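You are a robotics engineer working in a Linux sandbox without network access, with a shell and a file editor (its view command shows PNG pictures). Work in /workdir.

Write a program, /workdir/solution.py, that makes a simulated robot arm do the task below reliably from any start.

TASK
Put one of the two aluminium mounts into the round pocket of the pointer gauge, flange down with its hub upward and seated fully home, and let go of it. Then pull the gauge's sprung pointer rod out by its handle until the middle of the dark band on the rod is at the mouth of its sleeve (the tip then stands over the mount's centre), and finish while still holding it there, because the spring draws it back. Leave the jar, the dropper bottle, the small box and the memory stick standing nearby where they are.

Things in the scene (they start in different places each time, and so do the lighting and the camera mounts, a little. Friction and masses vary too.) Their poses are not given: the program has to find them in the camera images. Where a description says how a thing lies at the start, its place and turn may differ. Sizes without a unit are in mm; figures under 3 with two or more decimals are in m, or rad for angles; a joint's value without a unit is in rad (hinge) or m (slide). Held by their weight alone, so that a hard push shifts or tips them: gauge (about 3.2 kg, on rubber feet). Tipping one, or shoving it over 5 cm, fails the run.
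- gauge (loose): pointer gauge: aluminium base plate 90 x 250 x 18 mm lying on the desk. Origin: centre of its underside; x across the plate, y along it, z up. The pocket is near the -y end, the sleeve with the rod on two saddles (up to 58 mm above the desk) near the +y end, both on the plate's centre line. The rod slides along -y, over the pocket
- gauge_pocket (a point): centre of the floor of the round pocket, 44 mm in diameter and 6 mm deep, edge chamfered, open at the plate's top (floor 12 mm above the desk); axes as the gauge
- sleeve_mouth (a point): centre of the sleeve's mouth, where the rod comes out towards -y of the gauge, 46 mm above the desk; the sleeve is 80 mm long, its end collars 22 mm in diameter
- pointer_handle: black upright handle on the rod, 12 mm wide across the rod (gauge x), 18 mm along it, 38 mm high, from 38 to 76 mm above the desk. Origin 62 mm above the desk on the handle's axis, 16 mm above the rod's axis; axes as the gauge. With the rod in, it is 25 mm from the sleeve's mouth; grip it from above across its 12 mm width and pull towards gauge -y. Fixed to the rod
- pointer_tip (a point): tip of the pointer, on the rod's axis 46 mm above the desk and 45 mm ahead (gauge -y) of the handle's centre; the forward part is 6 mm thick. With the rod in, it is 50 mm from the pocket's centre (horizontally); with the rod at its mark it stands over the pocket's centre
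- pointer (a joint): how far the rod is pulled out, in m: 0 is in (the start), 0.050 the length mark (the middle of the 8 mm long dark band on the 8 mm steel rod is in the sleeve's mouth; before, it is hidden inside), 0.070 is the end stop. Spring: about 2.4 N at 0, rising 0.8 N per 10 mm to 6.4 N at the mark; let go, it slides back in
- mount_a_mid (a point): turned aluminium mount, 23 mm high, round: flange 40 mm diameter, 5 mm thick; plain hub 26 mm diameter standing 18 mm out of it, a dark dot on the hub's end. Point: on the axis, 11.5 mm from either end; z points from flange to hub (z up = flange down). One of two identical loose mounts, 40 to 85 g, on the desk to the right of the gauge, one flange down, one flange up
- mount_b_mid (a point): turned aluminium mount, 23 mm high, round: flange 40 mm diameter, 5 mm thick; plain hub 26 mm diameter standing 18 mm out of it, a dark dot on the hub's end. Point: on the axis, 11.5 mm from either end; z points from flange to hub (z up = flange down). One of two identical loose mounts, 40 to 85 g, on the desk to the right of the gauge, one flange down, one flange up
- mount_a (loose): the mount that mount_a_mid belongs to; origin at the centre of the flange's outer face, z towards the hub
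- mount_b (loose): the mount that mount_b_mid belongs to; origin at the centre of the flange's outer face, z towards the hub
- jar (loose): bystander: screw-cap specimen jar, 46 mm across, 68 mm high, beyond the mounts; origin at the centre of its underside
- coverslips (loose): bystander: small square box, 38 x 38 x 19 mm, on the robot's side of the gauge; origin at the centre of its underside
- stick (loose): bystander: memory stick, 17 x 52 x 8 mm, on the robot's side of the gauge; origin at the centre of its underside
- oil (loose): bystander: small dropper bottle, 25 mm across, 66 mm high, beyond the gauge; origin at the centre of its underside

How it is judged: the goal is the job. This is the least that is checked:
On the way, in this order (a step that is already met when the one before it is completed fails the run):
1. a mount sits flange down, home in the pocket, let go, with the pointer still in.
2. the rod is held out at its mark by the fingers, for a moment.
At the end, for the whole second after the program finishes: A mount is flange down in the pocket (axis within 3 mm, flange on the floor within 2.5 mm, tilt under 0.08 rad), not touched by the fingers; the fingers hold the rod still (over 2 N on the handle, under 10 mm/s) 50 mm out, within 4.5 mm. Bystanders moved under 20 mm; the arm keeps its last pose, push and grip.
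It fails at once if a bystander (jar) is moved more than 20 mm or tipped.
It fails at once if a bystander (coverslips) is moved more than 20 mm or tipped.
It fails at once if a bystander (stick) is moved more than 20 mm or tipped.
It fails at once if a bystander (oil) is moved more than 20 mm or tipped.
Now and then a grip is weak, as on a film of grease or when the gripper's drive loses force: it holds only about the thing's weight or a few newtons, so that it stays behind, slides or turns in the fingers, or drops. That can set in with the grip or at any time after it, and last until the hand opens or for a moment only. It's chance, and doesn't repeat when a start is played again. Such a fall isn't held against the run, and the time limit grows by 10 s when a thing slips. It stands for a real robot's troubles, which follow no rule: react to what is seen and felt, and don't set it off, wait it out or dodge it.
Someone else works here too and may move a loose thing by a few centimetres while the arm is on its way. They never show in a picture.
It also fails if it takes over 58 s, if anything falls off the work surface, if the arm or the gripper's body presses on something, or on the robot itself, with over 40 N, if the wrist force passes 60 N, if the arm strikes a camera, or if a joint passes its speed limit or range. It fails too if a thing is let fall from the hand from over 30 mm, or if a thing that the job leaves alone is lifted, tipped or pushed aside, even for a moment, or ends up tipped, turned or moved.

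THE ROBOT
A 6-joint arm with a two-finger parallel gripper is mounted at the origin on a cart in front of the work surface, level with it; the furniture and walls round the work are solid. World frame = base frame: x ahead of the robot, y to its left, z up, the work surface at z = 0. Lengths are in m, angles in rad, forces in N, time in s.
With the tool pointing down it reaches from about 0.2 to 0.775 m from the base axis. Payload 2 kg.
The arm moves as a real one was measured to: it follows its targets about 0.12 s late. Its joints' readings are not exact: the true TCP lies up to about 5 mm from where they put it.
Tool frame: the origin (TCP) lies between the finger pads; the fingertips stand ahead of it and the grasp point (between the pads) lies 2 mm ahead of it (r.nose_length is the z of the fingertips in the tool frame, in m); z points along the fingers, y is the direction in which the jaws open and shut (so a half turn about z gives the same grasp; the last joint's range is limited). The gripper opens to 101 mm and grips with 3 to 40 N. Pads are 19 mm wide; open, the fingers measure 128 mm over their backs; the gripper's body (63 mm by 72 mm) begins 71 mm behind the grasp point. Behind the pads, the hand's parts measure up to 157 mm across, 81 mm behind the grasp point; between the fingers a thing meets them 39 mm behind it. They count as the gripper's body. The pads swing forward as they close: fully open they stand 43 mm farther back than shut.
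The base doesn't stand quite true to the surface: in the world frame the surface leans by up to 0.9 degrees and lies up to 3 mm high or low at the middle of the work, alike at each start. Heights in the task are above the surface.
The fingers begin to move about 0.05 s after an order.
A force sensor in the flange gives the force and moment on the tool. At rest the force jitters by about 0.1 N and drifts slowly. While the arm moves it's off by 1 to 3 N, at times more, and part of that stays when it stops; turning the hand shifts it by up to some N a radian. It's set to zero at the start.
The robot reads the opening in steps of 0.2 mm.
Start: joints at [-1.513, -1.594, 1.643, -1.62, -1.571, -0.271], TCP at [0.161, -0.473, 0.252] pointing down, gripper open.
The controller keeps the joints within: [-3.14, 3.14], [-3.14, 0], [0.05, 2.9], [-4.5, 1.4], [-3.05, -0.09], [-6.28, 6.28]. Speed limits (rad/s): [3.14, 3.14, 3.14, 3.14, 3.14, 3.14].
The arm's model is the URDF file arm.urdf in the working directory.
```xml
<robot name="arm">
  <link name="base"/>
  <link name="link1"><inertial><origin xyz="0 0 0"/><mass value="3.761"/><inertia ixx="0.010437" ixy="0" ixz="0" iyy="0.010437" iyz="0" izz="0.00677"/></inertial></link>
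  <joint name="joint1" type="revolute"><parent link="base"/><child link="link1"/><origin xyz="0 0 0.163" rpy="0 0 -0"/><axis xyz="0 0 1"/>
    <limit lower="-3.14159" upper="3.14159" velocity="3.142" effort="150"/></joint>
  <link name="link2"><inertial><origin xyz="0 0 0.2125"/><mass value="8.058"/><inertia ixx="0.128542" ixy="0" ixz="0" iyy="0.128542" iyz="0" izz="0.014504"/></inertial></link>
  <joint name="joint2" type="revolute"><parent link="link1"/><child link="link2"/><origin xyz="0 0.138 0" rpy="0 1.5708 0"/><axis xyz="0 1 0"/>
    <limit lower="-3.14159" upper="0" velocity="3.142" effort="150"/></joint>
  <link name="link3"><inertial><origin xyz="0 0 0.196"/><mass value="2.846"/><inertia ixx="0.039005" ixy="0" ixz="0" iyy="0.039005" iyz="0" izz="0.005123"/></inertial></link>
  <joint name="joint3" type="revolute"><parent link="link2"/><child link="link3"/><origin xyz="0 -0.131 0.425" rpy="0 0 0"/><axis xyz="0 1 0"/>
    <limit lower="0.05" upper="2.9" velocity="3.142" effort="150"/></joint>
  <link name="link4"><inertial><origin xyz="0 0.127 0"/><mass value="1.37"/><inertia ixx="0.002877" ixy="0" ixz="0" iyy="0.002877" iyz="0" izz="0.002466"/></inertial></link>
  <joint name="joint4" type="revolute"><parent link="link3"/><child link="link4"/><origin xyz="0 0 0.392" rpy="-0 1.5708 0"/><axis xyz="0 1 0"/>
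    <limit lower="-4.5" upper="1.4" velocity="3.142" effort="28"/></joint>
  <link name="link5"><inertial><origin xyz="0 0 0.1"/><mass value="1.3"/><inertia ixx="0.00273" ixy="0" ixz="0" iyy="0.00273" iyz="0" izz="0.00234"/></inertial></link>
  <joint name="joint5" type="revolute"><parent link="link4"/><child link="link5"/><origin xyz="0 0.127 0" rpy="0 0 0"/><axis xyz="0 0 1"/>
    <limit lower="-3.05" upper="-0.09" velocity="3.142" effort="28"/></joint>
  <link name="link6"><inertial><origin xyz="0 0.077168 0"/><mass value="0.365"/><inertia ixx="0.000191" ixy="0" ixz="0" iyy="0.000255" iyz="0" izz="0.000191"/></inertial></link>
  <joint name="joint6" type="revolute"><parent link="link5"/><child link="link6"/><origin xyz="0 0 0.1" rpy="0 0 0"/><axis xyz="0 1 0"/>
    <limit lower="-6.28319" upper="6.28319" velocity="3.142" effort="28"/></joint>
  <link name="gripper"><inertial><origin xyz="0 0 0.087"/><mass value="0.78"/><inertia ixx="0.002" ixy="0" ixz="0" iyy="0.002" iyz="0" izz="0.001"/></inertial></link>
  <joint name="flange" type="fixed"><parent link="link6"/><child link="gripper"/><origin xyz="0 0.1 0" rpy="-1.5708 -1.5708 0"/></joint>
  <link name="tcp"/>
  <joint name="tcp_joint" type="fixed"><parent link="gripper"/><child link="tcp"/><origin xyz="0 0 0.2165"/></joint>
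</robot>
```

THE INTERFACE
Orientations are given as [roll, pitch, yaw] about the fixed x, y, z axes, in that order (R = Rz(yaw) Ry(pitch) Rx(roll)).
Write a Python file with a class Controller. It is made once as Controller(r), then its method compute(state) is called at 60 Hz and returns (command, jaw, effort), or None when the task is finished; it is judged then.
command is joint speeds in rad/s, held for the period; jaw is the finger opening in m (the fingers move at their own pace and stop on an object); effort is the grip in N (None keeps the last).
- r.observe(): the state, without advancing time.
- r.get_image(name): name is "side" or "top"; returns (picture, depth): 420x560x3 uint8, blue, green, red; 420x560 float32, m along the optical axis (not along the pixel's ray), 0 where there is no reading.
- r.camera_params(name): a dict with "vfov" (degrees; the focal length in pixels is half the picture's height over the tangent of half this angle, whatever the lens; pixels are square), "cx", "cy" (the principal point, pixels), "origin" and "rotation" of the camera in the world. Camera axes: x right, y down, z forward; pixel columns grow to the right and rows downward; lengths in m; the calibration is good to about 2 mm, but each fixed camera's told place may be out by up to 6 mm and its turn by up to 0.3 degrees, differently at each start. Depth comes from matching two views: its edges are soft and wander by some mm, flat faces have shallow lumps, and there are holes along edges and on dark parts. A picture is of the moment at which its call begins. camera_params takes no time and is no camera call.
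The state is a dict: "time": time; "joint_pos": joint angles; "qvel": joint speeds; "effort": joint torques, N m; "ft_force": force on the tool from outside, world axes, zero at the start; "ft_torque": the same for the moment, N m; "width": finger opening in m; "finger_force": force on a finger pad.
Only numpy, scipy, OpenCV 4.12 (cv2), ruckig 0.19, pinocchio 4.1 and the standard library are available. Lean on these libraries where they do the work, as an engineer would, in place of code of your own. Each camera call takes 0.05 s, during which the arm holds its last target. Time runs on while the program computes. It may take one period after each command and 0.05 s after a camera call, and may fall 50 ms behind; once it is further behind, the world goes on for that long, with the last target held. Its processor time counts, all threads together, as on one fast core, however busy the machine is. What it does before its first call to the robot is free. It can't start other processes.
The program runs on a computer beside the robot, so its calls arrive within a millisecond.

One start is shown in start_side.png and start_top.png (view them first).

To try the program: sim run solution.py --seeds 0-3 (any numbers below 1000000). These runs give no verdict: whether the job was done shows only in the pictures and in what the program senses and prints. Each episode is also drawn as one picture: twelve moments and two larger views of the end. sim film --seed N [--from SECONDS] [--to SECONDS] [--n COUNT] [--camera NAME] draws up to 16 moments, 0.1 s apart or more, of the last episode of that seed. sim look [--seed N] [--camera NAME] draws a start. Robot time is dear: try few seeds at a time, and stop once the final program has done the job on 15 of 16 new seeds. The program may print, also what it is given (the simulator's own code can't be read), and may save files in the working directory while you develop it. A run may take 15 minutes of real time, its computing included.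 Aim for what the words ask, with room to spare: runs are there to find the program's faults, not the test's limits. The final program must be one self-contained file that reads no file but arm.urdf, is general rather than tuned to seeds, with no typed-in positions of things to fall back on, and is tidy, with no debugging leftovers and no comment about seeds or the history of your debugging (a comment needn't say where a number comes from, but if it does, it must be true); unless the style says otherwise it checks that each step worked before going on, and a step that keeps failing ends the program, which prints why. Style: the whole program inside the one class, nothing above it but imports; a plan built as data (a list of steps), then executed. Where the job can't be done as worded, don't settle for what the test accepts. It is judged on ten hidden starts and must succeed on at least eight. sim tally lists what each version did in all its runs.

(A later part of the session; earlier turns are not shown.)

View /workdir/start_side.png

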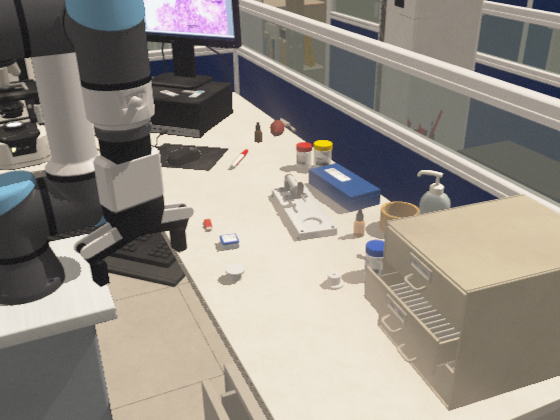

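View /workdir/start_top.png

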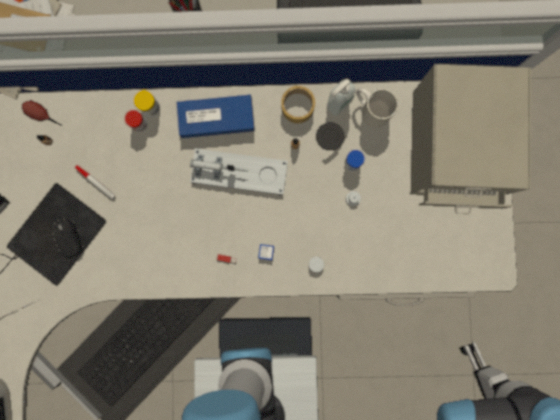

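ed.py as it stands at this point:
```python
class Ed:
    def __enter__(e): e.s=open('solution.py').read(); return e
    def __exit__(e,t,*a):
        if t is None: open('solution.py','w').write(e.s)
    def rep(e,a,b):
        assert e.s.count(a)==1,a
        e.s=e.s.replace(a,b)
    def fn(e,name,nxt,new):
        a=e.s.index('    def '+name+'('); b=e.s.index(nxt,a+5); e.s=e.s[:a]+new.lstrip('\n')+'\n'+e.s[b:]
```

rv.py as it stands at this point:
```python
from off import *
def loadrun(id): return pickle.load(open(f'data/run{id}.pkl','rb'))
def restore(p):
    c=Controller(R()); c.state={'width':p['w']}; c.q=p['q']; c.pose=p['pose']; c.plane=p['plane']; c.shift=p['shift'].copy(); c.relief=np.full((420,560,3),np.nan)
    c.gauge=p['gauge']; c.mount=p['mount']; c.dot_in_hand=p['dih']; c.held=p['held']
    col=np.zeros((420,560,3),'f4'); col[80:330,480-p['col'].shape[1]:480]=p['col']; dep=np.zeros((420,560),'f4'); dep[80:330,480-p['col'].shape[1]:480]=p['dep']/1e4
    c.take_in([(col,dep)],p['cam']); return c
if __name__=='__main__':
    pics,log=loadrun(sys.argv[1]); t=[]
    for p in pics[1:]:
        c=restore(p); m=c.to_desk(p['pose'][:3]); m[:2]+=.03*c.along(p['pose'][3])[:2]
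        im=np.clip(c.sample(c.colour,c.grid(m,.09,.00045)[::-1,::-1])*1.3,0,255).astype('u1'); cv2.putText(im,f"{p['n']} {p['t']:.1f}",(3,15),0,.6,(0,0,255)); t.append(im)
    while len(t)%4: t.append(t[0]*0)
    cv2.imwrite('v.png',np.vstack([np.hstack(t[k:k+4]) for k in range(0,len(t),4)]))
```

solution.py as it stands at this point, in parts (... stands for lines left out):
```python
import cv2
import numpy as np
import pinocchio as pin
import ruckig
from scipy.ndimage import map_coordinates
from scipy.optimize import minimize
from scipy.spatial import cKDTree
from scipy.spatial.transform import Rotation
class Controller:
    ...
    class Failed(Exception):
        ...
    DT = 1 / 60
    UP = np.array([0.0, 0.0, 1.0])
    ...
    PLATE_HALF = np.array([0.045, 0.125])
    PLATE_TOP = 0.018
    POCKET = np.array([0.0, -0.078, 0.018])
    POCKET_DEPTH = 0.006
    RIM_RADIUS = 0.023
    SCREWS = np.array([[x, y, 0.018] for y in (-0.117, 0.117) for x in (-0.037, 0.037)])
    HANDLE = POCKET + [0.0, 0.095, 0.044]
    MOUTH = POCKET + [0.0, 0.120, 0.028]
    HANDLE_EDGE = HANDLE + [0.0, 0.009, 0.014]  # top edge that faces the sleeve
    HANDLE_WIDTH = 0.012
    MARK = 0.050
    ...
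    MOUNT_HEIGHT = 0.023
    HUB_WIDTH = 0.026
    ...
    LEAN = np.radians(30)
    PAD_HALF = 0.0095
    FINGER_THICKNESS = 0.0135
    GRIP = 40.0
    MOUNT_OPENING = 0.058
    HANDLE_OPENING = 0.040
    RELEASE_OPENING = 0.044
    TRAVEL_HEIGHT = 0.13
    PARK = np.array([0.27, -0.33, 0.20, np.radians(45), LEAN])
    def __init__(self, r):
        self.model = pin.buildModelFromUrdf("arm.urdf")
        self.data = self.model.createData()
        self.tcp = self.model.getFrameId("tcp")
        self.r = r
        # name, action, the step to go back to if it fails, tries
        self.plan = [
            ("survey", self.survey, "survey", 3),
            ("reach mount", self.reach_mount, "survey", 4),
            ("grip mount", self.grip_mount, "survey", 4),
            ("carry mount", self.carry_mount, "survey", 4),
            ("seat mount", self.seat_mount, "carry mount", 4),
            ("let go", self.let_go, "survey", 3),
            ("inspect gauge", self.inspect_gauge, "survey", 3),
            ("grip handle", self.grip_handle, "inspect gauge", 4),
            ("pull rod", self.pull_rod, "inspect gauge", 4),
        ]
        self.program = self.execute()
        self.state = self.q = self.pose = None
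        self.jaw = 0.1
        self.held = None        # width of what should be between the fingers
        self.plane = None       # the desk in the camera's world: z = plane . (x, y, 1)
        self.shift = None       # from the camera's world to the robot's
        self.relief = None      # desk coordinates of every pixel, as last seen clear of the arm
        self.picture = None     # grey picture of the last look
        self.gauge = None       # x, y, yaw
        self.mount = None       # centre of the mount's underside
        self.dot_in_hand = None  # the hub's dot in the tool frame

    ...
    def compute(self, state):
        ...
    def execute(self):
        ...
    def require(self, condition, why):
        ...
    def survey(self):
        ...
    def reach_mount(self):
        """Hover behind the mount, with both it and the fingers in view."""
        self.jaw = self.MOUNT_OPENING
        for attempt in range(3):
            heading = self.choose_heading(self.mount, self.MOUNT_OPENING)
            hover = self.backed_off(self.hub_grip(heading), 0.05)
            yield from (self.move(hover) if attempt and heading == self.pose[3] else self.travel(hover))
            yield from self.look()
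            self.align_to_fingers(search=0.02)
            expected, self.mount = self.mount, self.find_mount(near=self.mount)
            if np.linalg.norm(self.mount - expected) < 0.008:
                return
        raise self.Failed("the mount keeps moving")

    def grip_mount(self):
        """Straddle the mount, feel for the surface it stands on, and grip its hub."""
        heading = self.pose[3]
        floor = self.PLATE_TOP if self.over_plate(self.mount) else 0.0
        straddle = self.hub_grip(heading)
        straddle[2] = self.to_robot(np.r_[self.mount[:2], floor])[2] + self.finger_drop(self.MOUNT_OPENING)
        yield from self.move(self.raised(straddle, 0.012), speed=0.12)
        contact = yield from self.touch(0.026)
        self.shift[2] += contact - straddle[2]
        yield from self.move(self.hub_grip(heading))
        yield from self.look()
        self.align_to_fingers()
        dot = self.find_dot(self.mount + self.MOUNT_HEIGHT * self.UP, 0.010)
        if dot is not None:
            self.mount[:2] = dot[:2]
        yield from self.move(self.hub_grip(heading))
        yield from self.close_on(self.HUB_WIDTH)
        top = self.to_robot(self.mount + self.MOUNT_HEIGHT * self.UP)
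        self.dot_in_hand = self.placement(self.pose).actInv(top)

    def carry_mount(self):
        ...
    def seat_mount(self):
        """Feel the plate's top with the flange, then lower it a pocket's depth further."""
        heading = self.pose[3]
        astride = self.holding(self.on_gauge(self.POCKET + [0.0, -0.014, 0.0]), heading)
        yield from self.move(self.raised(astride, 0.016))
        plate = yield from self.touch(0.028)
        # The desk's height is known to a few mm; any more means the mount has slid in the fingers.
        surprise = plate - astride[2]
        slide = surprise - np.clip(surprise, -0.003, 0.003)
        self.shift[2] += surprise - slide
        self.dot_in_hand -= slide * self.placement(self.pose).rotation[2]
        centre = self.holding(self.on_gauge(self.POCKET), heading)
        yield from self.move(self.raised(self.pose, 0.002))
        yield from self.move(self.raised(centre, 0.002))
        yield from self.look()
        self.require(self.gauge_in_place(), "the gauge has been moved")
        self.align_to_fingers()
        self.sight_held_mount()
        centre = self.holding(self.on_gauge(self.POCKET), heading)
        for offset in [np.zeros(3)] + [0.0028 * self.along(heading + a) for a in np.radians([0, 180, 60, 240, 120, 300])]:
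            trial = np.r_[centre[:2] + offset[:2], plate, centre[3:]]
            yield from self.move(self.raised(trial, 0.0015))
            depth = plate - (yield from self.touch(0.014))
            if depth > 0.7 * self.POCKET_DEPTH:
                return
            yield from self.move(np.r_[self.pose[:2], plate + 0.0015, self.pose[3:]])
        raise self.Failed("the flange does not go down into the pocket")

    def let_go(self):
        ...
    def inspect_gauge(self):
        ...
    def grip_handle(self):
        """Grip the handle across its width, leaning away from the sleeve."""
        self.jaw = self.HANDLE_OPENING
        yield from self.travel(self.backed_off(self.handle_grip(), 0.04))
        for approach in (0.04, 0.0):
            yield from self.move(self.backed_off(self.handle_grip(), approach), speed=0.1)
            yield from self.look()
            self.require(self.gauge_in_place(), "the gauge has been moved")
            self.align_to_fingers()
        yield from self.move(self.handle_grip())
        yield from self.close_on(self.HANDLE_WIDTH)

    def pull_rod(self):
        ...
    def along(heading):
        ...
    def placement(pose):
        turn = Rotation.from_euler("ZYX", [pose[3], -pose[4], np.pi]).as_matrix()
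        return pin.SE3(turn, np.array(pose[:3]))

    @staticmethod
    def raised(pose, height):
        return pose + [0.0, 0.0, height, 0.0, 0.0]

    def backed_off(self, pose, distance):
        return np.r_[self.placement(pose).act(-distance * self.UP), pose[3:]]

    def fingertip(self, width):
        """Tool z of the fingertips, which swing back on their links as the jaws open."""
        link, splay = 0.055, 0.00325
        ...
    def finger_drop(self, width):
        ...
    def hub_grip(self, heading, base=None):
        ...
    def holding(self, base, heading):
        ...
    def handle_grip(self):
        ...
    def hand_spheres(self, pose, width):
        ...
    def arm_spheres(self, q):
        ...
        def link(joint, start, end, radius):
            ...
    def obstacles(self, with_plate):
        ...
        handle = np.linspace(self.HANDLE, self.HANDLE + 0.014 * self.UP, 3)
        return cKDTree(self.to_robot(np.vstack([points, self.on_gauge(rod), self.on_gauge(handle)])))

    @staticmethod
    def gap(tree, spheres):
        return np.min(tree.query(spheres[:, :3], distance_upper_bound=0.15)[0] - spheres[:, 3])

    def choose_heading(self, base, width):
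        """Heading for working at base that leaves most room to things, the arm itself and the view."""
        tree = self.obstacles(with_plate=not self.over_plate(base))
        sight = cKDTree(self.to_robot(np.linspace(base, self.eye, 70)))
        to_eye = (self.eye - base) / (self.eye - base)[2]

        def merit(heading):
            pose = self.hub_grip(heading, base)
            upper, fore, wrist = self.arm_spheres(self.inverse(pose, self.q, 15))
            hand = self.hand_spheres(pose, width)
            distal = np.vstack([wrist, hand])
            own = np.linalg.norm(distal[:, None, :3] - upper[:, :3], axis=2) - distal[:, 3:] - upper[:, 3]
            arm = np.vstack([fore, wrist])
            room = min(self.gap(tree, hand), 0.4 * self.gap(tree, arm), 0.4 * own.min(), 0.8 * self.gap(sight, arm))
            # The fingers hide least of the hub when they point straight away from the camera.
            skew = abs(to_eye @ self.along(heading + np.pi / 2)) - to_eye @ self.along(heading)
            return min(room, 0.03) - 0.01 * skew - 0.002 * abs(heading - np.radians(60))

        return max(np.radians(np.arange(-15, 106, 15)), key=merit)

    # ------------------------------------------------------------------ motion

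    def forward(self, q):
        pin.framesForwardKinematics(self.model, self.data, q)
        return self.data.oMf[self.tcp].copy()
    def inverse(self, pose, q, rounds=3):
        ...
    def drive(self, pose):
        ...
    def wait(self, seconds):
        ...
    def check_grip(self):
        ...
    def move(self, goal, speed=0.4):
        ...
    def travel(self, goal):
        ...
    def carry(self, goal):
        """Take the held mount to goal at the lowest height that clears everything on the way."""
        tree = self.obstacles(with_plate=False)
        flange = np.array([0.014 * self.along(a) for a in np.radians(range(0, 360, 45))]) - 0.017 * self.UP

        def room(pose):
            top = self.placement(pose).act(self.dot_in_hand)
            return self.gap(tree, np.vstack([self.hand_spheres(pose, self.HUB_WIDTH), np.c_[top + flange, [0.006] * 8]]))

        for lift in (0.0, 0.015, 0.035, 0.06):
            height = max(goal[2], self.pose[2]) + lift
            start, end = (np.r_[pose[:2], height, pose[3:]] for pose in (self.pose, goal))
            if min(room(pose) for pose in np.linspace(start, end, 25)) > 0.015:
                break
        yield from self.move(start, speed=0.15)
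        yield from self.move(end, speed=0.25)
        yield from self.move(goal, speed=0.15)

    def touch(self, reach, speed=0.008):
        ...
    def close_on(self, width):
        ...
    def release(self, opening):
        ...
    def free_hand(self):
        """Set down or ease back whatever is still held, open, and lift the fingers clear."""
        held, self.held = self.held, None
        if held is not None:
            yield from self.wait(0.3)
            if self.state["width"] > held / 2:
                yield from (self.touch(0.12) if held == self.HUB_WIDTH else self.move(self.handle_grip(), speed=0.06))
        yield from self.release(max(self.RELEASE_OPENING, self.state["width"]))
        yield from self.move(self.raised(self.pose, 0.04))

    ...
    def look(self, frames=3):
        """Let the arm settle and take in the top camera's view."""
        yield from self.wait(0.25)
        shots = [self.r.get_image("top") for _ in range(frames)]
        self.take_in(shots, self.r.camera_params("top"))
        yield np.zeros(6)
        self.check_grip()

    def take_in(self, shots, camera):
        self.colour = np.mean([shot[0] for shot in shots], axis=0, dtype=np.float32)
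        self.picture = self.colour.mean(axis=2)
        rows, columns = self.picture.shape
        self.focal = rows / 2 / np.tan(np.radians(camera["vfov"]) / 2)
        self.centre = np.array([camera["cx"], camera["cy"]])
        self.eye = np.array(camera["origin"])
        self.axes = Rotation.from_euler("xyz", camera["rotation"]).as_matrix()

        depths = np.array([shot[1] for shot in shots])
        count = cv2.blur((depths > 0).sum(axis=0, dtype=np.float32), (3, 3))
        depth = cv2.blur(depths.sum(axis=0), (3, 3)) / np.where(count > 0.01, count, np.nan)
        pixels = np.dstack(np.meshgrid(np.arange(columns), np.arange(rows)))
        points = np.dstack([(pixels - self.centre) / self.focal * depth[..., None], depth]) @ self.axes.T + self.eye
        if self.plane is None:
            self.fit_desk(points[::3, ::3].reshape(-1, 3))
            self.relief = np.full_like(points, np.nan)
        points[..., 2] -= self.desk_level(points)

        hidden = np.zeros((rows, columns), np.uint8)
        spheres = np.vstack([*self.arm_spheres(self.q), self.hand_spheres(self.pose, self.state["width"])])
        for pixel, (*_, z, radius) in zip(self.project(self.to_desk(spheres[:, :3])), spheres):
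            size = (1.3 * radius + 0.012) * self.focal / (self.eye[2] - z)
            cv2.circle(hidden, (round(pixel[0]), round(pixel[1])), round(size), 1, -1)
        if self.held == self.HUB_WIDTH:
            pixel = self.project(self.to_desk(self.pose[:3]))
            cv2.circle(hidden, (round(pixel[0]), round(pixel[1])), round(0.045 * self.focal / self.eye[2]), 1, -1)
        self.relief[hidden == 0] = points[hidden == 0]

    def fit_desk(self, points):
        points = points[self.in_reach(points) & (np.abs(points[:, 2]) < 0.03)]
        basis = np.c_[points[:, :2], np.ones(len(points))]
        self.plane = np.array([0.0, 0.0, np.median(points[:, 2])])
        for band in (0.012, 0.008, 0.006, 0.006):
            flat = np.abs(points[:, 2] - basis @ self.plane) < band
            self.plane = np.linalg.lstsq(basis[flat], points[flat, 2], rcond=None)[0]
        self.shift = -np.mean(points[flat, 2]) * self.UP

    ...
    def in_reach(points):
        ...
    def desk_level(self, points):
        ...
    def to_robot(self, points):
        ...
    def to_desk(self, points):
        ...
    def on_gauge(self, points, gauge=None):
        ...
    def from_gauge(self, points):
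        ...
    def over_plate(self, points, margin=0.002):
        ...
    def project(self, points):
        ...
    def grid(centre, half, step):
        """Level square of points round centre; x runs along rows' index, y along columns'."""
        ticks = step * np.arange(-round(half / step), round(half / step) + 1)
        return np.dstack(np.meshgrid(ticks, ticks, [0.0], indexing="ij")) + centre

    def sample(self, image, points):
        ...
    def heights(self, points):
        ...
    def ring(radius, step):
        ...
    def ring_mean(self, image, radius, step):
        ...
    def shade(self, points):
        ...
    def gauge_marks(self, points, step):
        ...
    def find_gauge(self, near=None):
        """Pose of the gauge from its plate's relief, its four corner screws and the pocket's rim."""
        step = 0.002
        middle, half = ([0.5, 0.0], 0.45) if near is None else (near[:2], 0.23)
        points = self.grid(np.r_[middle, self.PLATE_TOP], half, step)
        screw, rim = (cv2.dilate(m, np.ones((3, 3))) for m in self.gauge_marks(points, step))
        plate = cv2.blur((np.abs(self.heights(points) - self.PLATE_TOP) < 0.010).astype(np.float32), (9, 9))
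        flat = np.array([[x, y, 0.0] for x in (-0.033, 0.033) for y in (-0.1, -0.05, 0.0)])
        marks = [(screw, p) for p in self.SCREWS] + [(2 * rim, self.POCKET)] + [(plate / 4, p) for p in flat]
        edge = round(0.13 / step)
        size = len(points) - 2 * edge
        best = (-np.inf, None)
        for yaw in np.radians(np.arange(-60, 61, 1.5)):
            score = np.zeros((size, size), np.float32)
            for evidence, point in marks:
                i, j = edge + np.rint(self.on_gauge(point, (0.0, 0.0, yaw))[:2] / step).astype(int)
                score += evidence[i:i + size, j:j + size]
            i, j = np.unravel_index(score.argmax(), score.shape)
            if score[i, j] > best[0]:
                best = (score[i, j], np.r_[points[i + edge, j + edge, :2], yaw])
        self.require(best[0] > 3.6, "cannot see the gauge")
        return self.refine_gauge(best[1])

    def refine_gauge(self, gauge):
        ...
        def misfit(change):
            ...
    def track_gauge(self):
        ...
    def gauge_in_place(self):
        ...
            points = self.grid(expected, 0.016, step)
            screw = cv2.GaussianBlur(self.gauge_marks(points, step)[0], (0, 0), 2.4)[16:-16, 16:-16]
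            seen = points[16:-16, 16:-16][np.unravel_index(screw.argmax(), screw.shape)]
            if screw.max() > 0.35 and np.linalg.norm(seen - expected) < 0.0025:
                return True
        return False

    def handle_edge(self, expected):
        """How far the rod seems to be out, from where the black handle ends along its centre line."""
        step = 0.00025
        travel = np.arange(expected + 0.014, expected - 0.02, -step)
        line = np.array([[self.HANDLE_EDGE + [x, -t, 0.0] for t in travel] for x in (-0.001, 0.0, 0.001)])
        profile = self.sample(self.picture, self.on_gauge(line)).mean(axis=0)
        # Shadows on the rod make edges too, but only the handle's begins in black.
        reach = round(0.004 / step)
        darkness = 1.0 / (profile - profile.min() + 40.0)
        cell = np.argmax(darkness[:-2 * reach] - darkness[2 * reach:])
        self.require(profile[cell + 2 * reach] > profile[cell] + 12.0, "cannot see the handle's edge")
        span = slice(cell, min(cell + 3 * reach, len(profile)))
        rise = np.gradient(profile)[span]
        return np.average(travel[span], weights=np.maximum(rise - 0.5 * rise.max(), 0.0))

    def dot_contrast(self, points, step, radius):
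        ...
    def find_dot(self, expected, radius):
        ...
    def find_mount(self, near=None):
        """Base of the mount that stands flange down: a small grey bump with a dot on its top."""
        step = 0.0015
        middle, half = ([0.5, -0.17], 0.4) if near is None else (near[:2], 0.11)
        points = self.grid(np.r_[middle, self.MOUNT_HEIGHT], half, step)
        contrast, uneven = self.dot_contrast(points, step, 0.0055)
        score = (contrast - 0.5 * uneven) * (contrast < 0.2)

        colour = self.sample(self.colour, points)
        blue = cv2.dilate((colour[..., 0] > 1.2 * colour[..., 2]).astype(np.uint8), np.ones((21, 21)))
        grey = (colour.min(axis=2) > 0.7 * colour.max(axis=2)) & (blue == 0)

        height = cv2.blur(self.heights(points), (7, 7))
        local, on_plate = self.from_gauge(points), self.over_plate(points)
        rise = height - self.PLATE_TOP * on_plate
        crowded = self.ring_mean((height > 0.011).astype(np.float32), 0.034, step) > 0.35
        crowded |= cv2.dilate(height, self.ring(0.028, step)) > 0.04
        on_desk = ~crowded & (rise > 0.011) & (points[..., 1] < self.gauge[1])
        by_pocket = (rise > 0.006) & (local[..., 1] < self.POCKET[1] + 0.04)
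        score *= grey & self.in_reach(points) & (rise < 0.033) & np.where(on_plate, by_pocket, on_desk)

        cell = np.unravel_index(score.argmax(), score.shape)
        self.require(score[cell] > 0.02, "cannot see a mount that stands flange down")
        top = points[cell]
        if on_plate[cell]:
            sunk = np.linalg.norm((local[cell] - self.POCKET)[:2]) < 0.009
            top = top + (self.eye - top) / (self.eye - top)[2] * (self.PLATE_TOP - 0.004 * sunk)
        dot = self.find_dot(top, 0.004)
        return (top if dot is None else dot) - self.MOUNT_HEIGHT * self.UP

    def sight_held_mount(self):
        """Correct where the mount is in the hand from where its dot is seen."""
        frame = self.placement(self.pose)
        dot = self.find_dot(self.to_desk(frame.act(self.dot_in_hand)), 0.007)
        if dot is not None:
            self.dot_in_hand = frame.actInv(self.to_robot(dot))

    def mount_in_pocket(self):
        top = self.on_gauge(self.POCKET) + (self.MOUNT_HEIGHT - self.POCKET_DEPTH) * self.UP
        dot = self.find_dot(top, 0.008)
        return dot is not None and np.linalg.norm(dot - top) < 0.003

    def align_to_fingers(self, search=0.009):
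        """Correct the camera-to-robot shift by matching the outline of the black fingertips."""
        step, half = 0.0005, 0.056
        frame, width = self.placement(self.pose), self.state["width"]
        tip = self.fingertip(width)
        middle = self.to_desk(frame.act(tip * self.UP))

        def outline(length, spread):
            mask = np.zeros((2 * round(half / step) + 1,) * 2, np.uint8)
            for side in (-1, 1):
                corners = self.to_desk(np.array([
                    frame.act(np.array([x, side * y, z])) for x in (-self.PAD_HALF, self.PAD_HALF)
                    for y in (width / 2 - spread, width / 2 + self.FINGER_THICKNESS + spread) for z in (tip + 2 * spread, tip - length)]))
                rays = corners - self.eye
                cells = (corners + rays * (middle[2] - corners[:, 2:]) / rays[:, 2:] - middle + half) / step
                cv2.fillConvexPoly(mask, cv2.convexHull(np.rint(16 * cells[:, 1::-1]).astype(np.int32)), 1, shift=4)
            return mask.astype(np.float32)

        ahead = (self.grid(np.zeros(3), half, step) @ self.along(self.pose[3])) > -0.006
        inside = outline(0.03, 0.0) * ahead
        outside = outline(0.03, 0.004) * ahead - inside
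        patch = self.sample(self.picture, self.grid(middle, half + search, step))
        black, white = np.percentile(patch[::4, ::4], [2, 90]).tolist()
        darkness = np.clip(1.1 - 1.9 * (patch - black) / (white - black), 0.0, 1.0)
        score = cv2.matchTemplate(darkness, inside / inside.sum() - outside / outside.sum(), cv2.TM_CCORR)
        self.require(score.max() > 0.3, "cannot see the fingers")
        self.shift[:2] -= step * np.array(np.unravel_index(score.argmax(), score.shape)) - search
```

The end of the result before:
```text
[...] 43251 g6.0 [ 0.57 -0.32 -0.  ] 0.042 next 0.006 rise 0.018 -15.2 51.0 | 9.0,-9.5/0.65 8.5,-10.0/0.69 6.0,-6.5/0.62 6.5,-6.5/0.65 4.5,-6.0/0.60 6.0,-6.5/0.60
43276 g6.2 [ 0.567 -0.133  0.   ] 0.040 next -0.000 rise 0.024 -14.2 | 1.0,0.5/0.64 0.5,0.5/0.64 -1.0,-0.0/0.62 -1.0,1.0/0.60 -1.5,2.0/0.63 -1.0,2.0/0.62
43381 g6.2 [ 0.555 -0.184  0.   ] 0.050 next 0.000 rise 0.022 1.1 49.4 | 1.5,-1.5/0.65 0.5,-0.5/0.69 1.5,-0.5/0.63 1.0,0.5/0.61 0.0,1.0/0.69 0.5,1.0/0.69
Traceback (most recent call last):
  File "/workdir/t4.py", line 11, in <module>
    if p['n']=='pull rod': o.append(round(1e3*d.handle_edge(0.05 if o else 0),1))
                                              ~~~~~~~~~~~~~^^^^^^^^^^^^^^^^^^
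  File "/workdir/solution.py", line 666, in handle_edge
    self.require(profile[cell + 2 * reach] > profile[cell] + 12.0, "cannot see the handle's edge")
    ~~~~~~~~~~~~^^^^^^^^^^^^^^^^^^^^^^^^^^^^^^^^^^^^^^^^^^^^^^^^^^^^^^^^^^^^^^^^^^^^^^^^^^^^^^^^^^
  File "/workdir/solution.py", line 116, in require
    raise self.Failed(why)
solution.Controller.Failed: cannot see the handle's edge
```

```bash
cd /workdir; sed -i 's/dot_contrast(points, step, 0.0055)/dot_contrast(points, step, 0.006)/; s/score\[cell\] > 0.02,/score[cell] > 0.018,/' solution.py
cat > inj.py <<'E'

Dev=Controller
class Controller(Dev):
    t0=None; t1=None
    def pull_rod(s):
        yield from super().pull_rod()
        if MODE=='stop':
            e=s.to_robot(s.on_gauge([[0,0,0.],[0,-1.,0]])); o=np.r_[e[1]-e[0],0,0]; f0=s.state['ft_force']@o[:3]; p0=s.pose.copy()
            yield from s.move(s.pose+.013*o,speed=.03)
            for k in range(10):
                yield from s.move(s.pose+.001*o,speed=.03); yield from s.look()
                s.say('cmd',14+k,'F',round(-(s.state['ft_force']@o[:3]-f0),1),'edge',round(1e3*Base.handle_edge(s,.068),1))
    def compute(s,st):
        o=super().compute(st); t=st['time']
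        if o is None: return o
        v,j,e=o
        if MODE in('drop','rim'):
            if s.t0 is None and s.held and ((MODE=='drop' and s.cur=='carry mount' and np.linalg.norm(s.to_desk(s.pose[:3])[:2]-s.mount[:2])>.07) or (MODE=='rim' and s.cur=='seat mount' and np.linalg.norm(s.to_desk(s.pose[:3])[:2]-s.on_gauge(s.POCKET)[:2])<.022)): s.t0=t; s.say('INJECT drop')
            if s.t0 and t<s.t0+.25: j=.034
            if s.t1 is None and s.cur=='pull rod' and s.from_gauge(s.to_desk(s.pose[:3]))[1]<-.03: s.t1=t; s.say('INJECT handle')
            if s.t1 and t<s.t1+(.1 if MODE=='rim' else 1): e=3
        return v,j,e
E
for m in stop drop rim; do (cat solution.py devtail.py; echo "MODE='$m'"; cat inj.py) > inj_$m.py; done
sim run inj_stop.py --seeds 11 | grep -v -e shift -e 'gauge d'; sim run inj_drop.py --seeds 12| grep -v -e shift; sim run inj_rim.py --seeds 13 | grep -v shift
```

```text
seed 11: ran (30.62 s, 0.44 s of it while the program computed)
  peaks (forces smoothed over 0.04 s; joint_speed as a share of its limit): {'wrist_N': 14.36, 'joint_speed': 0.63}
  printed:
    ID 41003
      0.4 OK survey hd -71 w 100.1 gauge [ 0.4515  0.0347 -0.154 ] mount [ 0.6242 -0.3491 -0.    ]
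      3.3 OK reach mount hd -15 w 58.0
      4.9   touch 16.5 after 5.3
      5.7   dot [-0.  -0.1]
      6.8 OK grip mount hd -15 w 23.1
      9.1   dot [1.9 0.3]
      9.1 OK carry mount hd 60 w 23.1
     12.2   touch 49.7 after 18.0
     13.1   dot [-0.9  1.1]
     14.5   touch 43.8 after 7.5
     14.5 OK seat mount hd 60 w 23.1
     14.7 OK let go hd 60 w 42.8
     16.3   dot [-0.4  0.1]
     16.3 OK inspect gauge hd 60 w 44.1 gauge [ 0.4515  0.0347 -0.154 ] mount [ 0.6244 -0.3492 -0.    ]
     20.1 OK grip handle hd 81 w 10.6
     20.5   rod 1.5
     22.2   rod 50.2
     23.0   rod 51.5
     24.1 cmd 14 F 1.1 edge 65.5
     24.7 cmd 15 F 0.9 edge 66.2
     25.2 cmd 16 F 0.6 edge 67.0
     25.9 cmd 17 F 0.8 edge 68.3
     26.5 cmd 18 F 0.9 edge 69.1
     27.1 cmd 19 F 0.7 edge 70.5
     27.6 cmd 20 F 1.3 edge 71.5
     28.2 cmd 21 F 5.4 edge 71.6
     28.8 cmd 22 F 6.6 edge 72.8
     29.3 cmd 23 F 6.9 edge 73.6
     29.3 OK pull rod hd 81 w 10.6
    29.3 s: mount seated, rod held at its mark.
seed 11 drawn, picture: /workdir/pics/film_20_11.png
1 run
seed 12: ran (42.19 s, 0.59 s of it while the program computed)
  peaks (forces smoothed over 0.04 s; joint_speed as a share of its limit): {'wrist_N': 12.14, 'joint_speed': 0.42}
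  printed:
    ID 41386
      0.4 OK survey hd -71 w 100.1 gauge [ 0.5215  0.019  -0.2285] mount [ 0.4977 -0.2061  0.    ]
      3.6 OK reach mount hd 60 w 58.0
      5.3   touch 15.6 after 6.8
      6.1   dot [ 0.1 -0.1]
      7.2 OK grip mount hd 60 w 23.2
      8.2 INJECT drop
    8.4 s: 'carry mount' failed: grip lost, the jaws are at 28 mm
     11.4   gauge d [-0.  0. -0.]
     11.4 OK survey hd 45 w 44.1 gauge [ 0.5215  0.019  -0.2285] mount [ 0.4722 -0.1267 -0.    ]
     13.6 OK reach mount hd 75 w 58.0
     16.0   touch 15.3 after 12.5
     16.8   dot [-0.   0.1]
     17.9 OK grip mount hd 75 w 23.2
     19.5   gauge d [-0.   0.3 -4.3]
     19.5   dot [ 0.4 -0.8]
     19.5 OK carry mount hd 60 w 23.1
     22.3   touch 49.7 after 15.7
     23.4   dot [0.4 1.5]
     24.7   touch 43.7 after 7.5
     24.7 OK seat mount hd 60 w 23.1
     24.9 OK let go hd 60 w 42.8
     26.6   gauge d [0.5 0.1 0.1]
     26.6   dot [ 0.2 -0.2]
     26.6 OK inspect gauge hd 60 w 44.1 gauge [ 0.5215  0.019  -0.2285] mount [ 0.4722 -0.1268 -0.    ]
     30.4 OK grip handle hd 77 w 10.8
     30.8   rod 0.6
     31.6 INJECT handle
    31.7 s: 'pull rod' failed: grip lost, the jaws are at 6 mm
     34.1   gauge d [0.5 0.3 0. ]
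     34.1   dot [ 0.2 -0.1]
     34.1 OK inspect gauge hd 77 w 44.1 gauge [ 0.5215  0.019  -0.2285] mount [ 0.4722 -0.1268 -0.    ]
     37.9 OK grip handle hd 77 w 10.8
     38.4   rod 0.6
     40.1   rod 48.9
     40.9   rod 50.2
     40.9 OK pull rod hd 77 w 10.6
    40.9 s: mount seated, rod held at its mark.
seed 12 drawn, picture: /workdir/pics/film_21_12.png
1 run
seed 13: ran (48.63 s, 0.96 s of it while the program computed)
  peaks (forces smoothed over 0.04 s; joint_speed as a share of its limit): {'wrist_N': 8.89, 'joint_speed': 0.46}; upsets: ['mount_a was moved 32 mm at 1.5 s']
  printed:
    ID 43291
      0.4 OK survey hd -71 w 100.1 gauge [ 0.5284  0.0054 -0.3171] mount [ 0.4874 -0.3612  0.    ]
    3.5 s: 'reach mount' failed: cannot see a mount that stands flange down
      5.8   gauge d [-0.   0.  -0.1]
      5.8 OK survey hd 45 w 58.0 gauge [ 0.5283  0.0054 -0.3172] mount [ 0.4699 -0.3879  0.    ]
      8.0 OK reach mount hd 45 w 58.0
      9.8   touch 16.6 after 6.7
     10.6   dot [ 0.1 -0. ]
     11.6 OK grip mount hd 45 w 23.1
     13.9   gauge d [-0.3  0.4 -0.1]
     13.9   dot [-1.  -1.4]
     13.9 OK carry mount hd 60 w 23.1
     14.4 INJECT drop
    14.5 s: 'seat mount' failed: grip lost, the jaws are at 28 mm
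    14.5 s: 'carry mount' failed: grip lost, the jaws are at 32 mm
     15.2   touch 65.3 after 0.7
     18.1   gauge d [-0.  0. -0.]
     18.1 OK survey hd 45 w 44.1 gauge [ 0.5283  0.0054 -0.3173] mount [ 0.4978 -0.0842  0.018 ]
     20.3 OK reach mount hd 60 w 58.0
     22.8   touch 33.4 after 12.6
     23.6   dot [-0.  -0.1]
     24.7 OK grip mount hd 60 w 23.2
     26.1   gauge d [-0.1  0.2  2.4]
     26.1   dot [-0.8 -1.6]
     26.1 OK carry mount hd 60 w 23.1
     28.9   touch 49.6 after 15.9
     29.9   dot [0.4 2.1]
     31.2   touch 43.7 after 7.5
     31.2 OK seat mount hd 60 w 23.1
     31.4 OK let go hd 60 w 42.8
     33.0   gauge d [0.  0.2 2.8]
     33.0   dot [ 0.5 -0.9]
     33.0 OK inspect gauge hd 60 w 44.1 gauge [ 0.5283  0.0054 -0.3173] mount [ 0.4979 -0.0842  0.018 ]
     36.8 OK grip handle hd 72 w 10.6
     37.2   rod 0.7
     38.0 INJECT handle
    38.1 s: 'pull rod' failed: grip lost, the jaws are at 6 mm
     40.6   gauge d [0.  0.2 2.9]
     40.6   dot [ 0.6 -1. ]
     40.6 OK inspect gauge hd 72 w 44.1 gauge [ 0.5283  0.0054 -0.3173] mount [ 0.4979 -0.0842  0.018 ]
     44.4 OK grip handle hd 72 w 10.6
     44.8   rod 0.6
     46.5   rod 49.2
     47.3   rod 50.4
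     47.3 OK pull rod hd 72 w 10.6
    47.3 s: mount seated, rod held at its mark.
seed 13 drawn, picture: /workdir/pics/film_22_13.png
1 run
```

```bash
cd /workdir; python3 - <<'E'
from ed import Ed
with Ed() as e:
    e.fn('gauge_in_place','    def handle_edge','''
    def confirm_gauge(self):
        """Offset of the screws at the sleeve's end, which the hand leaves in view; fails if they are gone."""
        step = 0.0005
        offsets = []
        for expected in self.on_gauge(self.SCREWS[2:]):
            points = self.grid(expected, 0.016, step)
            screw = cv2.GaussianBlur(self.gauge_marks(points, step)[0], (0, 0), 2.4)[16:-16, 16:-16]
            offset = points[16:-16, 16:-16][np.unravel_index(screw.argmax(), screw.shape)] - expected
            if screw.max() > 0.35 and np.linalg.norm(offset) < 0.003:
                offsets.append(offset)
        self.require(offsets, "the gauge has been moved")
        return np.mean(offsets, axis=0)
''')
    e.rep('''        self.require(self.gauge_in_place(), "the gauge has been moved")
        self.align_to_fingers()
        self.sight''','''        self.confirm_gauge()
        self.align_to_fingers()
        self.sight''')
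    e.rep('''            self.require(self.gauge_in_place(), "the gauge has been moved")
            self.align''','''            self.confirm_gauge()
            self.align''')
    e.rep('''            self.require(self.gauge_in_place(), "the gauge has been moved")
            short''','''            short''')
    e.rep("self.on_gauge(line)).mean","self.on_gauge(line) + self.confirm_gauge()).mean")
    e.rep("self.backed_off(self.hub_grip(heading), 0.05)","self.backed_off(self.hub_grip(heading), 0.075)")
    e.rep("speed=0.12)\n        contact","speed=0.15)\n        contact")
    e.rep("(height > 0.011).astype","(rise > 0.011).astype")
    e.rep('''        return max(np.radians(np.arange(-15, 106, 15)), key=merit)
''','''        best, heading = max((merit(heading), heading) for heading in np.radians(np.arange(-15, 106, 15)))
        self.require(best > -0.008, "no room for the hand")
        return heading
''')
E
python3 - <<'E'
from rv import *
for id in (41003,41386,43291,42189,40685):
    P,l=loadrun(id); o=[]
    for p in P:
        if p['n'] in('pull rod','grip handle','seat mount'):
            c=restore(p); r,_=trace(c.confirm_gauge); o.append(p['n'][0]+(str((r[:2]*1e3).round(1)) if isinstance(r,np.ndarray) else 'X'))
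    print(id,*o)
E
sed -n 1,260p solution.py
```

```text
41003 s[-0.3  1. ] g[-0.3  1. ] g[-0.3  1. ] p[-0.3  1. ] p[-0.3  1. ] p[0. 1.] p[0. 1.] p[-0.3  1. ] p[-0.  1.] p[0. 1.] p[-0.  1.] p[-0.  1.] p[0. 1.] p[-0.3  0.8] p[-0.3 -0.3] p[-0.7 -1.5]
41386 s[0.2 0.5] g[0.2 0.3] g[0.2 0.5] p[0.2 0.5] g[0.5 0.5] g[0.5 0.8] p[0.5 0.8] p[0.2 0.5] p[0.2 0.5]
43291 s[0. 0.] g[0. 0.] g[0. 0.] p[0. 0.] g[0. 0.] g[0. 0.] p[0. 0.] p[-0.2  0.3] p[-0.2  0. ]
42189 s[ 0.  -0.8] g[ 0.  -0.3] g[ 0.  -0.3] p[ 0.  -0.3] p[ 0.  -0.3] p[ 0.  -0.3]
40685 s[ 0.  -0.8] g[ 0.2 -0.3] g[ 0.2 -0.5] p[ 0.2 -0.5] p[0.2 0. ] p[ 0.2 -0.3]
import cv2
import numpy as np
import pinocchio as pin
import ruckig
from scipy.ndimage import map_coordinates
from scipy.optimize import minimize
from scipy.spatial import cKDTree
from scipy.spatial.transform import Rotation


class Controller:
    """Seats a mount in the pointer gauge, then holds the gauge's rod out at its mark.

    The hand leans about its jaw axis, so that the top camera sees the fingers and the work in one
    picture and the errors of camera and arm cancel. Heights are found by touch.

    Things are kept in desk coordinates: x, y as the top camera tells them, z above the desk.
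    A hand pose is [x, y, z, heading, lean] of the TCP in the robot's frame; the fingers point
    down and, by the lean, towards the heading.
    """

    class Failed(Exception):
        """A step did not work."""

    DT = 1 / 60
    UP = np.array([0.0, 0.0, 1.0])

    # Gauge, in its own frame.
    PLATE_HALF = np.array([0.045, 0.125])
    PLATE_TOP = 0.018
    POCKET = np.array([0.0, -0.078, 0.018])
    POCKET_DEPTH = 0.006
    RIM_RADIUS = 0.023
    SCREWS = np.array([[x, y, 0.018] for y in (-0.117, 0.117) for x in (-0.037, 0.037)])
    HANDLE = POCKET + [0.0, 0.095, 0.044]
    MOUTH = POCKET + [0.0, 0.120, 0.028]
    HANDLE_EDGE = HANDLE + [0.0, 0.009, 0.014]  # top edge that faces the sleeve
    HANDLE_WIDTH = 0.012
    MARK = 0.050

    # Mount.
    MOUNT_HEIGHT = 0.023
    HUB_WIDTH = 0.026

    # Hand.
    LEAN = np.radians(30)
    PAD_HALF = 0.0095
    FINGER_THICKNESS = 0.0135
    GRIP = 40.0
    MOUNT_OPENING = 0.058
    HANDLE_OPENING = 0.040
    RELEASE_OPENING = 0.044
    TRAVEL_HEIGHT = 0.13
    PARK = np.array([0.27, -0.33, 0.20, np.radians(45), LEAN])

    def __init__(self, r):
        self.model = pin.buildModelFromUrdf("arm.urdf")
        self.data = self.model.createData()
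        self.tcp = self.model.getFrameId("tcp")
        self.r = r
        # name, action, the step to go back to if it fails, tries
        self.plan = [
            ("survey", self.survey, "survey", 3),
            ("reach mount", self.reach_mount, "survey", 4),
            ("grip mount", self.grip_mount, "survey", 4),
            ("carry mount", self.carry_mount, "survey", 4),
            ("seat mount", self.seat_mount, "carry mount", 4),
            ("let go", self.let_go, "survey", 3),
            ("inspect gauge", self.inspect_gauge, "survey", 3),
            ("grip handle", self.grip_handle, "inspect gauge", 4),
            ("pull rod", self.pull_rod, "inspect gauge", 4),
        ]
        self.program = self.execute()
        self.state = self.q = self.pose = None
        self.jaw = 0.1
        self.held = None        # width of what should be between the fingers
        self.plane = None       # the desk in the camera's world: z = plane . (x, y, 1)
        self.shift = None       # from the camera's world to the robot's
        self.relief = None      # desk coordinates of every pixel, as last seen clear of the arm
        self.picture = None     # grey picture of the last look
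        self.gauge = None       # x, y, yaw
        self.mount = None       # centre of the mount's underside
        self.dot_in_hand = None  # the hub's dot in the tool frame

    # ------------------------------------------------------------------ plan execution

    def compute(self, state):
        self.state = state
        speeds = next(self.program, None)
        return None if speeds is None else (speeds, self.jaw, self.GRIP)

    def execute(self):
        self.q = np.array(self.state["joint_pos"])
        start = self.forward(self.q)
        heading = np.arctan2(start.rotation[1, 0], start.rotation[0, 0])
        self.pose = np.r_[start.translation, heading, 0.0]
        names = [step[0] for step in self.plan]
        failures = dict.fromkeys(names, 0)
        index = 0
        while index < len(self.plan):
            name, action, fallback, tries = self.plan[index]
            try:
                yield from action()
                index += 1
            except self.Failed as why:
                failures[name] += 1
                print(f"{self.state['time']:.1f} s: '{name}' failed: {why}")
                if failures[name] >= tries:
                    print(f"Giving up: '{name}' failed {tries} times.")
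                    return
                index = names.index(fallback)
        print(f"{self.state['time']:.1f} s: mount seated, rod held at its mark.")

    def require(self, condition, why):
        if not condition:
            raise self.Failed(why)

    # ------------------------------------------------------------------ steps

    def survey(self):
        """Find the gauge and the mount that stands flange down."""
        if self.plane is not None:
            yield from self.free_hand()
            yield from self.travel(self.PARK)
        yield from self.look()
        self.gauge = self.find_gauge()
        self.mount = self.find_mount()

    def reach_mount(self):
        """Hover behind the mount, with both it and the fingers in view."""
        self.jaw = self.MOUNT_OPENING
        for attempt in range(3):
            heading = self.choose_heading(self.mount, self.MOUNT_OPENING)
            hover = self.backed_off(self.hub_grip(heading), 0.075)
            yield from (self.move(hover) if attempt and heading == self.pose[3] else self.travel(hover))
            yield from self.look()
            self.align_to_fingers(search=0.02)
            expected, self.mount = self.mount, self.find_mount(near=self.mount)
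            if np.linalg.norm(self.mount - expected) < 0.008:
                return
        raise self.Failed("the mount keeps moving")

    def grip_mount(self):
        """Straddle the mount, feel for the surface it stands on, and grip its hub."""
        heading = self.pose[3]
        floor = self.PLATE_TOP if self.over_plate(self.mount) else 0.0
        straddle = self.hub_grip(heading)
        straddle[2] = self.to_robot(np.r_[self.mount[:2], floor])[2] + self.finger_drop(self.MOUNT_OPENING)
        yield from self.move(self.raised(straddle, 0.012), speed=0.15)
        contact = yield from self.touch(0.026)
        self.shift[2] += contact - straddle[2]
        yield from self.move(self.hub_grip(heading))
        yield from self.look()
        self.align_to_fingers()
        dot = self.find_dot(self.mount + self.MOUNT_HEIGHT * self.UP, 0.010)
        if dot is not None:
            self.mount[:2] = dot[:2]
        yield from self.move(self.hub_grip(heading))
        yield from self.close_on(self.HUB_WIDTH)
        top = self.to_robot(self.mount + self.MOUNT_HEIGHT * self.UP)
        self.dot_in_hand = self.placement(self.pose).actInv(top)

    def carry_mount(self):
        """Carry the mount, as low as is safe, to just short of the pocket, and sight both."""
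        self.check_grip()
        for _ in range(3):
            pocket = self.on_gauge(self.POCKET)
            heading = self.choose_heading(pocket, self.HUB_WIDTH)
            station = pocket - 0.06 * self.along(heading) + 0.02 * self.UP
            yield from self.carry(self.holding(station, heading))
            yield from self.look()
            self.align_to_fingers()
            self.track_gauge()
            self.sight_held_mount()
            if np.linalg.norm(self.on_gauge(self.POCKET) - pocket) < 0.015:
                return
        raise self.Failed("the gauge keeps moving")

    def seat_mount(self):
        """Feel the plate's top with the flange, then lower it a pocket's depth further."""
        heading = self.pose[3]
        astride = self.holding(self.on_gauge(self.POCKET + [0.0, -0.014, 0.0]), heading)
        yield from self.move(self.raised(astride, 0.016))
        plate = yield from self.touch(0.028)
        # The desk's height is known to a few mm; any more means the mount has slid in the fingers.
        surprise = plate - astride[2]
        slide = surprise - np.clip(surprise, -0.003, 0.003)
        self.shift[2] += surprise - slide
        self.dot_in_hand -= slide * self.placement(self.pose).rotation[2]
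        centre = self.holding(self.on_gauge(self.POCKET), heading)
        yield from self.move(self.raised(self.pose, 0.002))
        yield from self.move(self.raised(centre, 0.002))
        yield from self.look()
        self.confirm_gauge()
        self.align_to_fingers()
        self.sight_held_mount()
        centre = self.holding(self.on_gauge(self.POCKET), heading)
        for offset in [np.zeros(3)] + [0.0028 * self.along(heading + a) for a in np.radians([0, 180, 60, 240, 120, 300])]:
            trial = np.r_[centre[:2] + offset[:2], plate, centre[3:]]
            yield from self.move(self.raised(trial, 0.0015))
            depth = plate - (yield from self.touch(0.014))
            if depth > 0.7 * self.POCKET_DEPTH:
                return
            yield from self.move(np.r_[self.pose[:2], plate + 0.0015, self.pose[3:]])
        raise self.Failed("the flange does not go down into the pocket")

    def let_go(self):
        yield from self.release(self.RELEASE_OPENING)

    def inspect_gauge(self):
        """Draw the hand back, take the gauge's pose afresh, and see that the mount is in the pocket."""
        yield from self.free_hand()
        for distance in (0.09, 0.16):
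            aside = self.to_robot(self.on_gauge(self.POCKET)) - distance * self.along(self.pose[3])
            yield from self.move(np.r_[aside[:2], self.TRAVEL_HEIGHT, self.pose[3:]])
            yield from self.look()
            self.track_gauge()
            if self.mount_in_pocket():
                return
        raise self.Failed("the mount is not in the pocket")

    def grip_handle(self):
        """Grip the handle across its width, leaning away from the sleeve."""
        self.jaw = self.HANDLE_OPENING
        yield from self.travel(self.backed_off(self.handle_grip(), 0.04))
        for approach in (0.04, 0.0):
            yield from self.move(self.backed_off(self.handle_grip(), approach), speed=0.1)
            yield from self.look()
            self.confirm_gauge()
            self.align_to_fingers()
        yield from self.move(self.handle_grip())
        yield from self.close_on(self.HANDLE_WIDTH)

    def pull_rod(self):
        """Pull the rod out to its mark, making up for the slack and slip that the camera shows."""
        ends = self.to_robot(self.on_gauge([[0.0, 0.0, 0.0], [0.0, -1.0, 0.0]]))
        outward = np.r_[ends[1] - ends[0], 0.0, 0.0]
        yield from self.look()
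        zero = self.handle_edge(0.0)
        self.require(abs(zero) < 0.005, "the handle is not where it should be")
        short = self.MARK
        for _ in range(4):
            yield from self.move(self.pose + short * outward, speed=0.05)
            yield from self.wait(0.2)
            yield from self.look()
            short = self.MARK - (self.handle_edge(self.MARK) - zero)
            self.require(self.state["finger_force"] > self.GRIP / 2, "the grip on the handle is weak")
            if abs(short) < 0.0012:
                return
            self.require(abs(short) < 0.008, f"the handle slid {1000 * short:.0f} mm in the fingers")
        raise self.Failed("the rod does not stay at its mark")

    # ------------------------------------------------------------------ hand poses

    @staticmethod
    def along(heading):
        return np.array([np.cos(heading), np.sin(heading), 0.0])

    @staticmethod
    def placement(pose):
```

```bash
cd /workdir; python3 - <<'E'
from ed import Ed
with Ed() as e:
    e.rep('''            heading = self.choose_heading(pocket, self.HUB_WIDTH)
            station = pocket - 0.06 * self.along(heading) + 0.02 * self.UP
            yield from self.carry(self.holding(station, heading))
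''','''            heading = self.choose_heading(pocket, self.HUB_WIDTH, self.STANDOFF)
            yield from self.carry(self.holding(self.short_of(pocket, heading, self.STANDOFF), heading))
''')
    e.rep("    TRAVEL_HEIGHT =","    STANDOFF = 0.06  # from the pocket, for the held mount not to hide it\n    TRAVEL_HEIGHT =")
    e.rep("np.radians(45), LEAN])","np.radians(45), LEAN])  # leaves the desk in view")
    e.rep("def choose_heading(self, base, width):","def choose_heading(self, base, width, standoff=0.0):")
    e.rep('''            hand = self.hand_spheres(pose, width)
''','''            waiting = self.hub_grip(heading, self.short_of(base, heading, standoff))
            hand = np.vstack([self.hand_spheres(pose, width), self.hand_spheres(waiting, width)])
''')
    e.rep('''    def backed_off(self''','''    def short_of(self, point, heading, distance):
        return point - distance * self.along(heading) + 0.02 * self.UP

    def backed_off(self''')
    e.rep("self.raised(self.pose, 0.04))","self.raised(self.pose, 0.05))")
    e.rep('''    def let_go(self):
''','''    def let_go(self):
        """Open the fingers while the mount rests on the pocket's floor."""
''')
    e.rep('''        for offset in [np.zeros(3)] + [0.0028 * self.along(heading + a) for a in np.radians([0, 180, 60, 240, 120, 300])]:
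''','''        around = [0.0028 * self.along(heading + turn) for turn in np.radians([0, 180, 60, 240, 120, 300])]
        for offset in [np.zeros(3)] + around:
''')
    a=e.s.index("        self.held = None        #"); b=e.s.index("\n    # ----",a)
    e.s=e.s[:a]+'''        self.held = None         # width of what should be between the fingers
        self.eye = self.axes = self.focal = self.centre = None  # the top camera
        self.colour = self.picture = None  # the last look, in colour and in grey
        self.plane = None        # the desk in the camera's world: z = plane . (x, y, 1)
        self.shift = None        # from the camera's world to the robot's
        self.relief = None       # desk coordinates of every pixel, as last seen clear of the arm
        self.gauge = None        # x, y, yaw
        self.mount = None        # centre of the mount's underside
        self.dot_in_hand = None  # the hub's dot in the tool frame
'''+e.s[b:]
    e.rep('''                corners = self.to_desk(np.array([
                    frame.act(np.array([x, side * y, z])) for x in (-self.PAD_HALF, self.PAD_HALF)
                    for y in (width / 2 - spread, width / 2 + self.FINGER_THICKNESS + spread) for z in (tip + 2 * spread, tip - length)]))
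''','''                corners = self.to_desk(np.array([
                    frame.act(np.array([x, side * y, z]))
                    for x in (-self.PAD_HALF, self.PAD_HALF)
                    for y in (width / 2 - spread, width / 2 + self.FINGER_THICKNESS + spread)
                    for z in (tip + 2 * spread, tip - 0.03)]))
''')
    e.rep("def outline(length, spread)","def outline(spread)")
    e.rep("outline(0.03, 0.0)","outline(0.0)"); e.rep("outline(0.03, 0.004)","outline(0.004)")
    e.rep('''"""Level square of points round centre; x runs along rows' index, y along columns'."""''','''"""Level square of points round centre; x grows with the first index, y with the second."""''')
    e.rep('''    def take_in(self, shots, camera):
''','''    def take_in(self, shots, camera):
        """Average the shots, and renew the relief wherever the arm does not hide the desk."""
''')
    e.rep('''    def fit_desk(self, points):
''','''    def fit_desk(self, points):
        """Fit the desk's plane; until it has been touched, the robot takes it to lie at z = 0."""
''')
    e.rep('''        middle, half = ([0.5, 0.0], 0.45) if near is None else (near[:2], 0.23)
''','''        middle, half = ([0.5, 0.0], 0.45) if near is None else (near[:2], 0.23)  # the area to search
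''')
    e.rep("(near[:2], 0.11)\n","(near[:2], 0.11)  # the area to search\n")
    e.rep('''    def mount_in_pocket(self):
''','''    def mount_in_pocket(self):
        """Whether the hub's dot is as near to the pocket's centre as a seated mount's must be."""
''')
E
awk 'length>120{print FILENAME": "FNR": "length}' solution.py
cat > inj2.py <<'E'

Dev=Controller
class Controller(Dev):
    done=False; done2=False
    def grip_mount(s):
        yield from super().grip_mount()
        if not s.done: s.done=True; s.gauge=s.gauge+[.02,-.025,.08]; s.say('INJECT gauge')
    def sight_held_mount(s):
        super().sight_held_mount()
        if s.cur=='seat mount': s.dot_in_hand=s.dot_in_hand+[0,.0045,0]; s.say('INJECT aim')
    def grip_handle(s):
        if not s.done2: s.done2=True; s.gauge=s.gauge+[-.015,.015,0]; s.say('INJECT gauge')
        yield from super().grip_handle()
E
cat solution.py devtail.py inj2.py > inj_g.py; sim run inj_g.py --seeds 14 | grep -v shift
```

```text
solution.py: 435: 121
seed 14: ran (56.79 s, 0.57 s of it while the program computed)
  peaks (forces smoothed over 0.04 s; joint_speed as a share of its limit): {'wrist_N': 7.19, 'joint_speed': 0.46}
  printed:
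    ID 40885
      0.4 OK survey hd -71 w 100.1 gauge [ 0.6163  0.0817 -0.3173] mount [ 0.4418 -0.2064  0.    ]
      3.6 OK reach mount hd 60 w 58.0
      5.5   touch 15.7 after 7.4
      6.3   dot [0.1 0.1]
      7.4 INJECT gauge
      7.4 OK grip mount hd 60 w 23.1
      9.3   gauge d [-20.   25.2 -77.2]
      9.3   dot None
     10.3   gauge d [-0.   0.2 -0. ]
     10.3   dot None
     10.3 OK carry mount hd 60 w 22.1
     12.4   touch 54.8 after 9.9
     13.4   dot None
     13.4 INJECT aim
     14.1   touch 54.6 after 1.7
     15.0   touch 54.6 after 1.8
     15.9   touch 54.5 after 1.8
     16.9   touch 54.6 after 1.7
     17.9   touch 54.3 after 2.0
     18.8   touch 54.6 after 1.7
     19.8   touch 54.1 after 2.2
    20.0 s: 'seat mount' failed: the flange does not go down into the pocket
     21.5   gauge d [ 0. -0.  0.]
     21.5   dot [-4.   2.1]
     21.5 OK carry mount hd 60 w 22.1
     24.3   touch 54.8 after 16.0
     25.3   dot None
     25.3 INJECT aim
     26.0   touch 54.6 after 1.7
     26.9   touch 54.5 after 1.7
     27.9   touch 54.6 after 1.7
     28.8   touch 54.6 after 1.7
     29.8   touch 54.4 after 1.9
     30.7   touch 54.6 after 1.7
     31.7   touch 54.1 after 2.1
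    31.9 s: 'seat mount' failed: the flange does not go down into the pocket
     33.3   gauge d [-0.   0.2  0. ]
     33.3   dot [-3.8  2.3]
     33.3 OK carry mount hd 60 w 22.1
     36.1   touch 54.8 after 16.0
     37.1   dot None
     37.1 INJECT aim
     37.9   touch 54.6 after 1.7
     38.7   touch 54.5 after 1.7
     39.7   touch 54.5 after 1.8
     40.6   touch 54.6 after 1.7
     41.6   touch 54.5 after 1.8
     42.5   touch 54.6 after 1.7
     43.5   touch 54.3 after 2.0
    43.7 s: 'seat mount' failed: the flange does not go down into the pocket
     45.1   gauge d [-0.   0.2  0. ]
     45.1   dot [-3.6  2.1]
     45.1 OK carry mount hd 60 w 22.1
     48.0   touch 54.8 after 16.0
     48.9   dot None
     48.9 INJECT aim
     49.7   touch 54.6 after 1.7
     50.5   touch 54.6 after 1.7
     51.5   touch 54.6 after 1.7
     52.4   touch 54.6 after 1.7
     53.4   touch 54.5 after 1.8
     54.3   touch 54.6 after 1.7
     55.3   touch 54.3 after 2.0
    55.5 s: 'seat mount' failed: the flange does not go down into the pocket
    Giving up: 'seat mount' failed 4 times.
seed 14 drawn, picture: /workdir/pics/film_23_14.png
1 run
```

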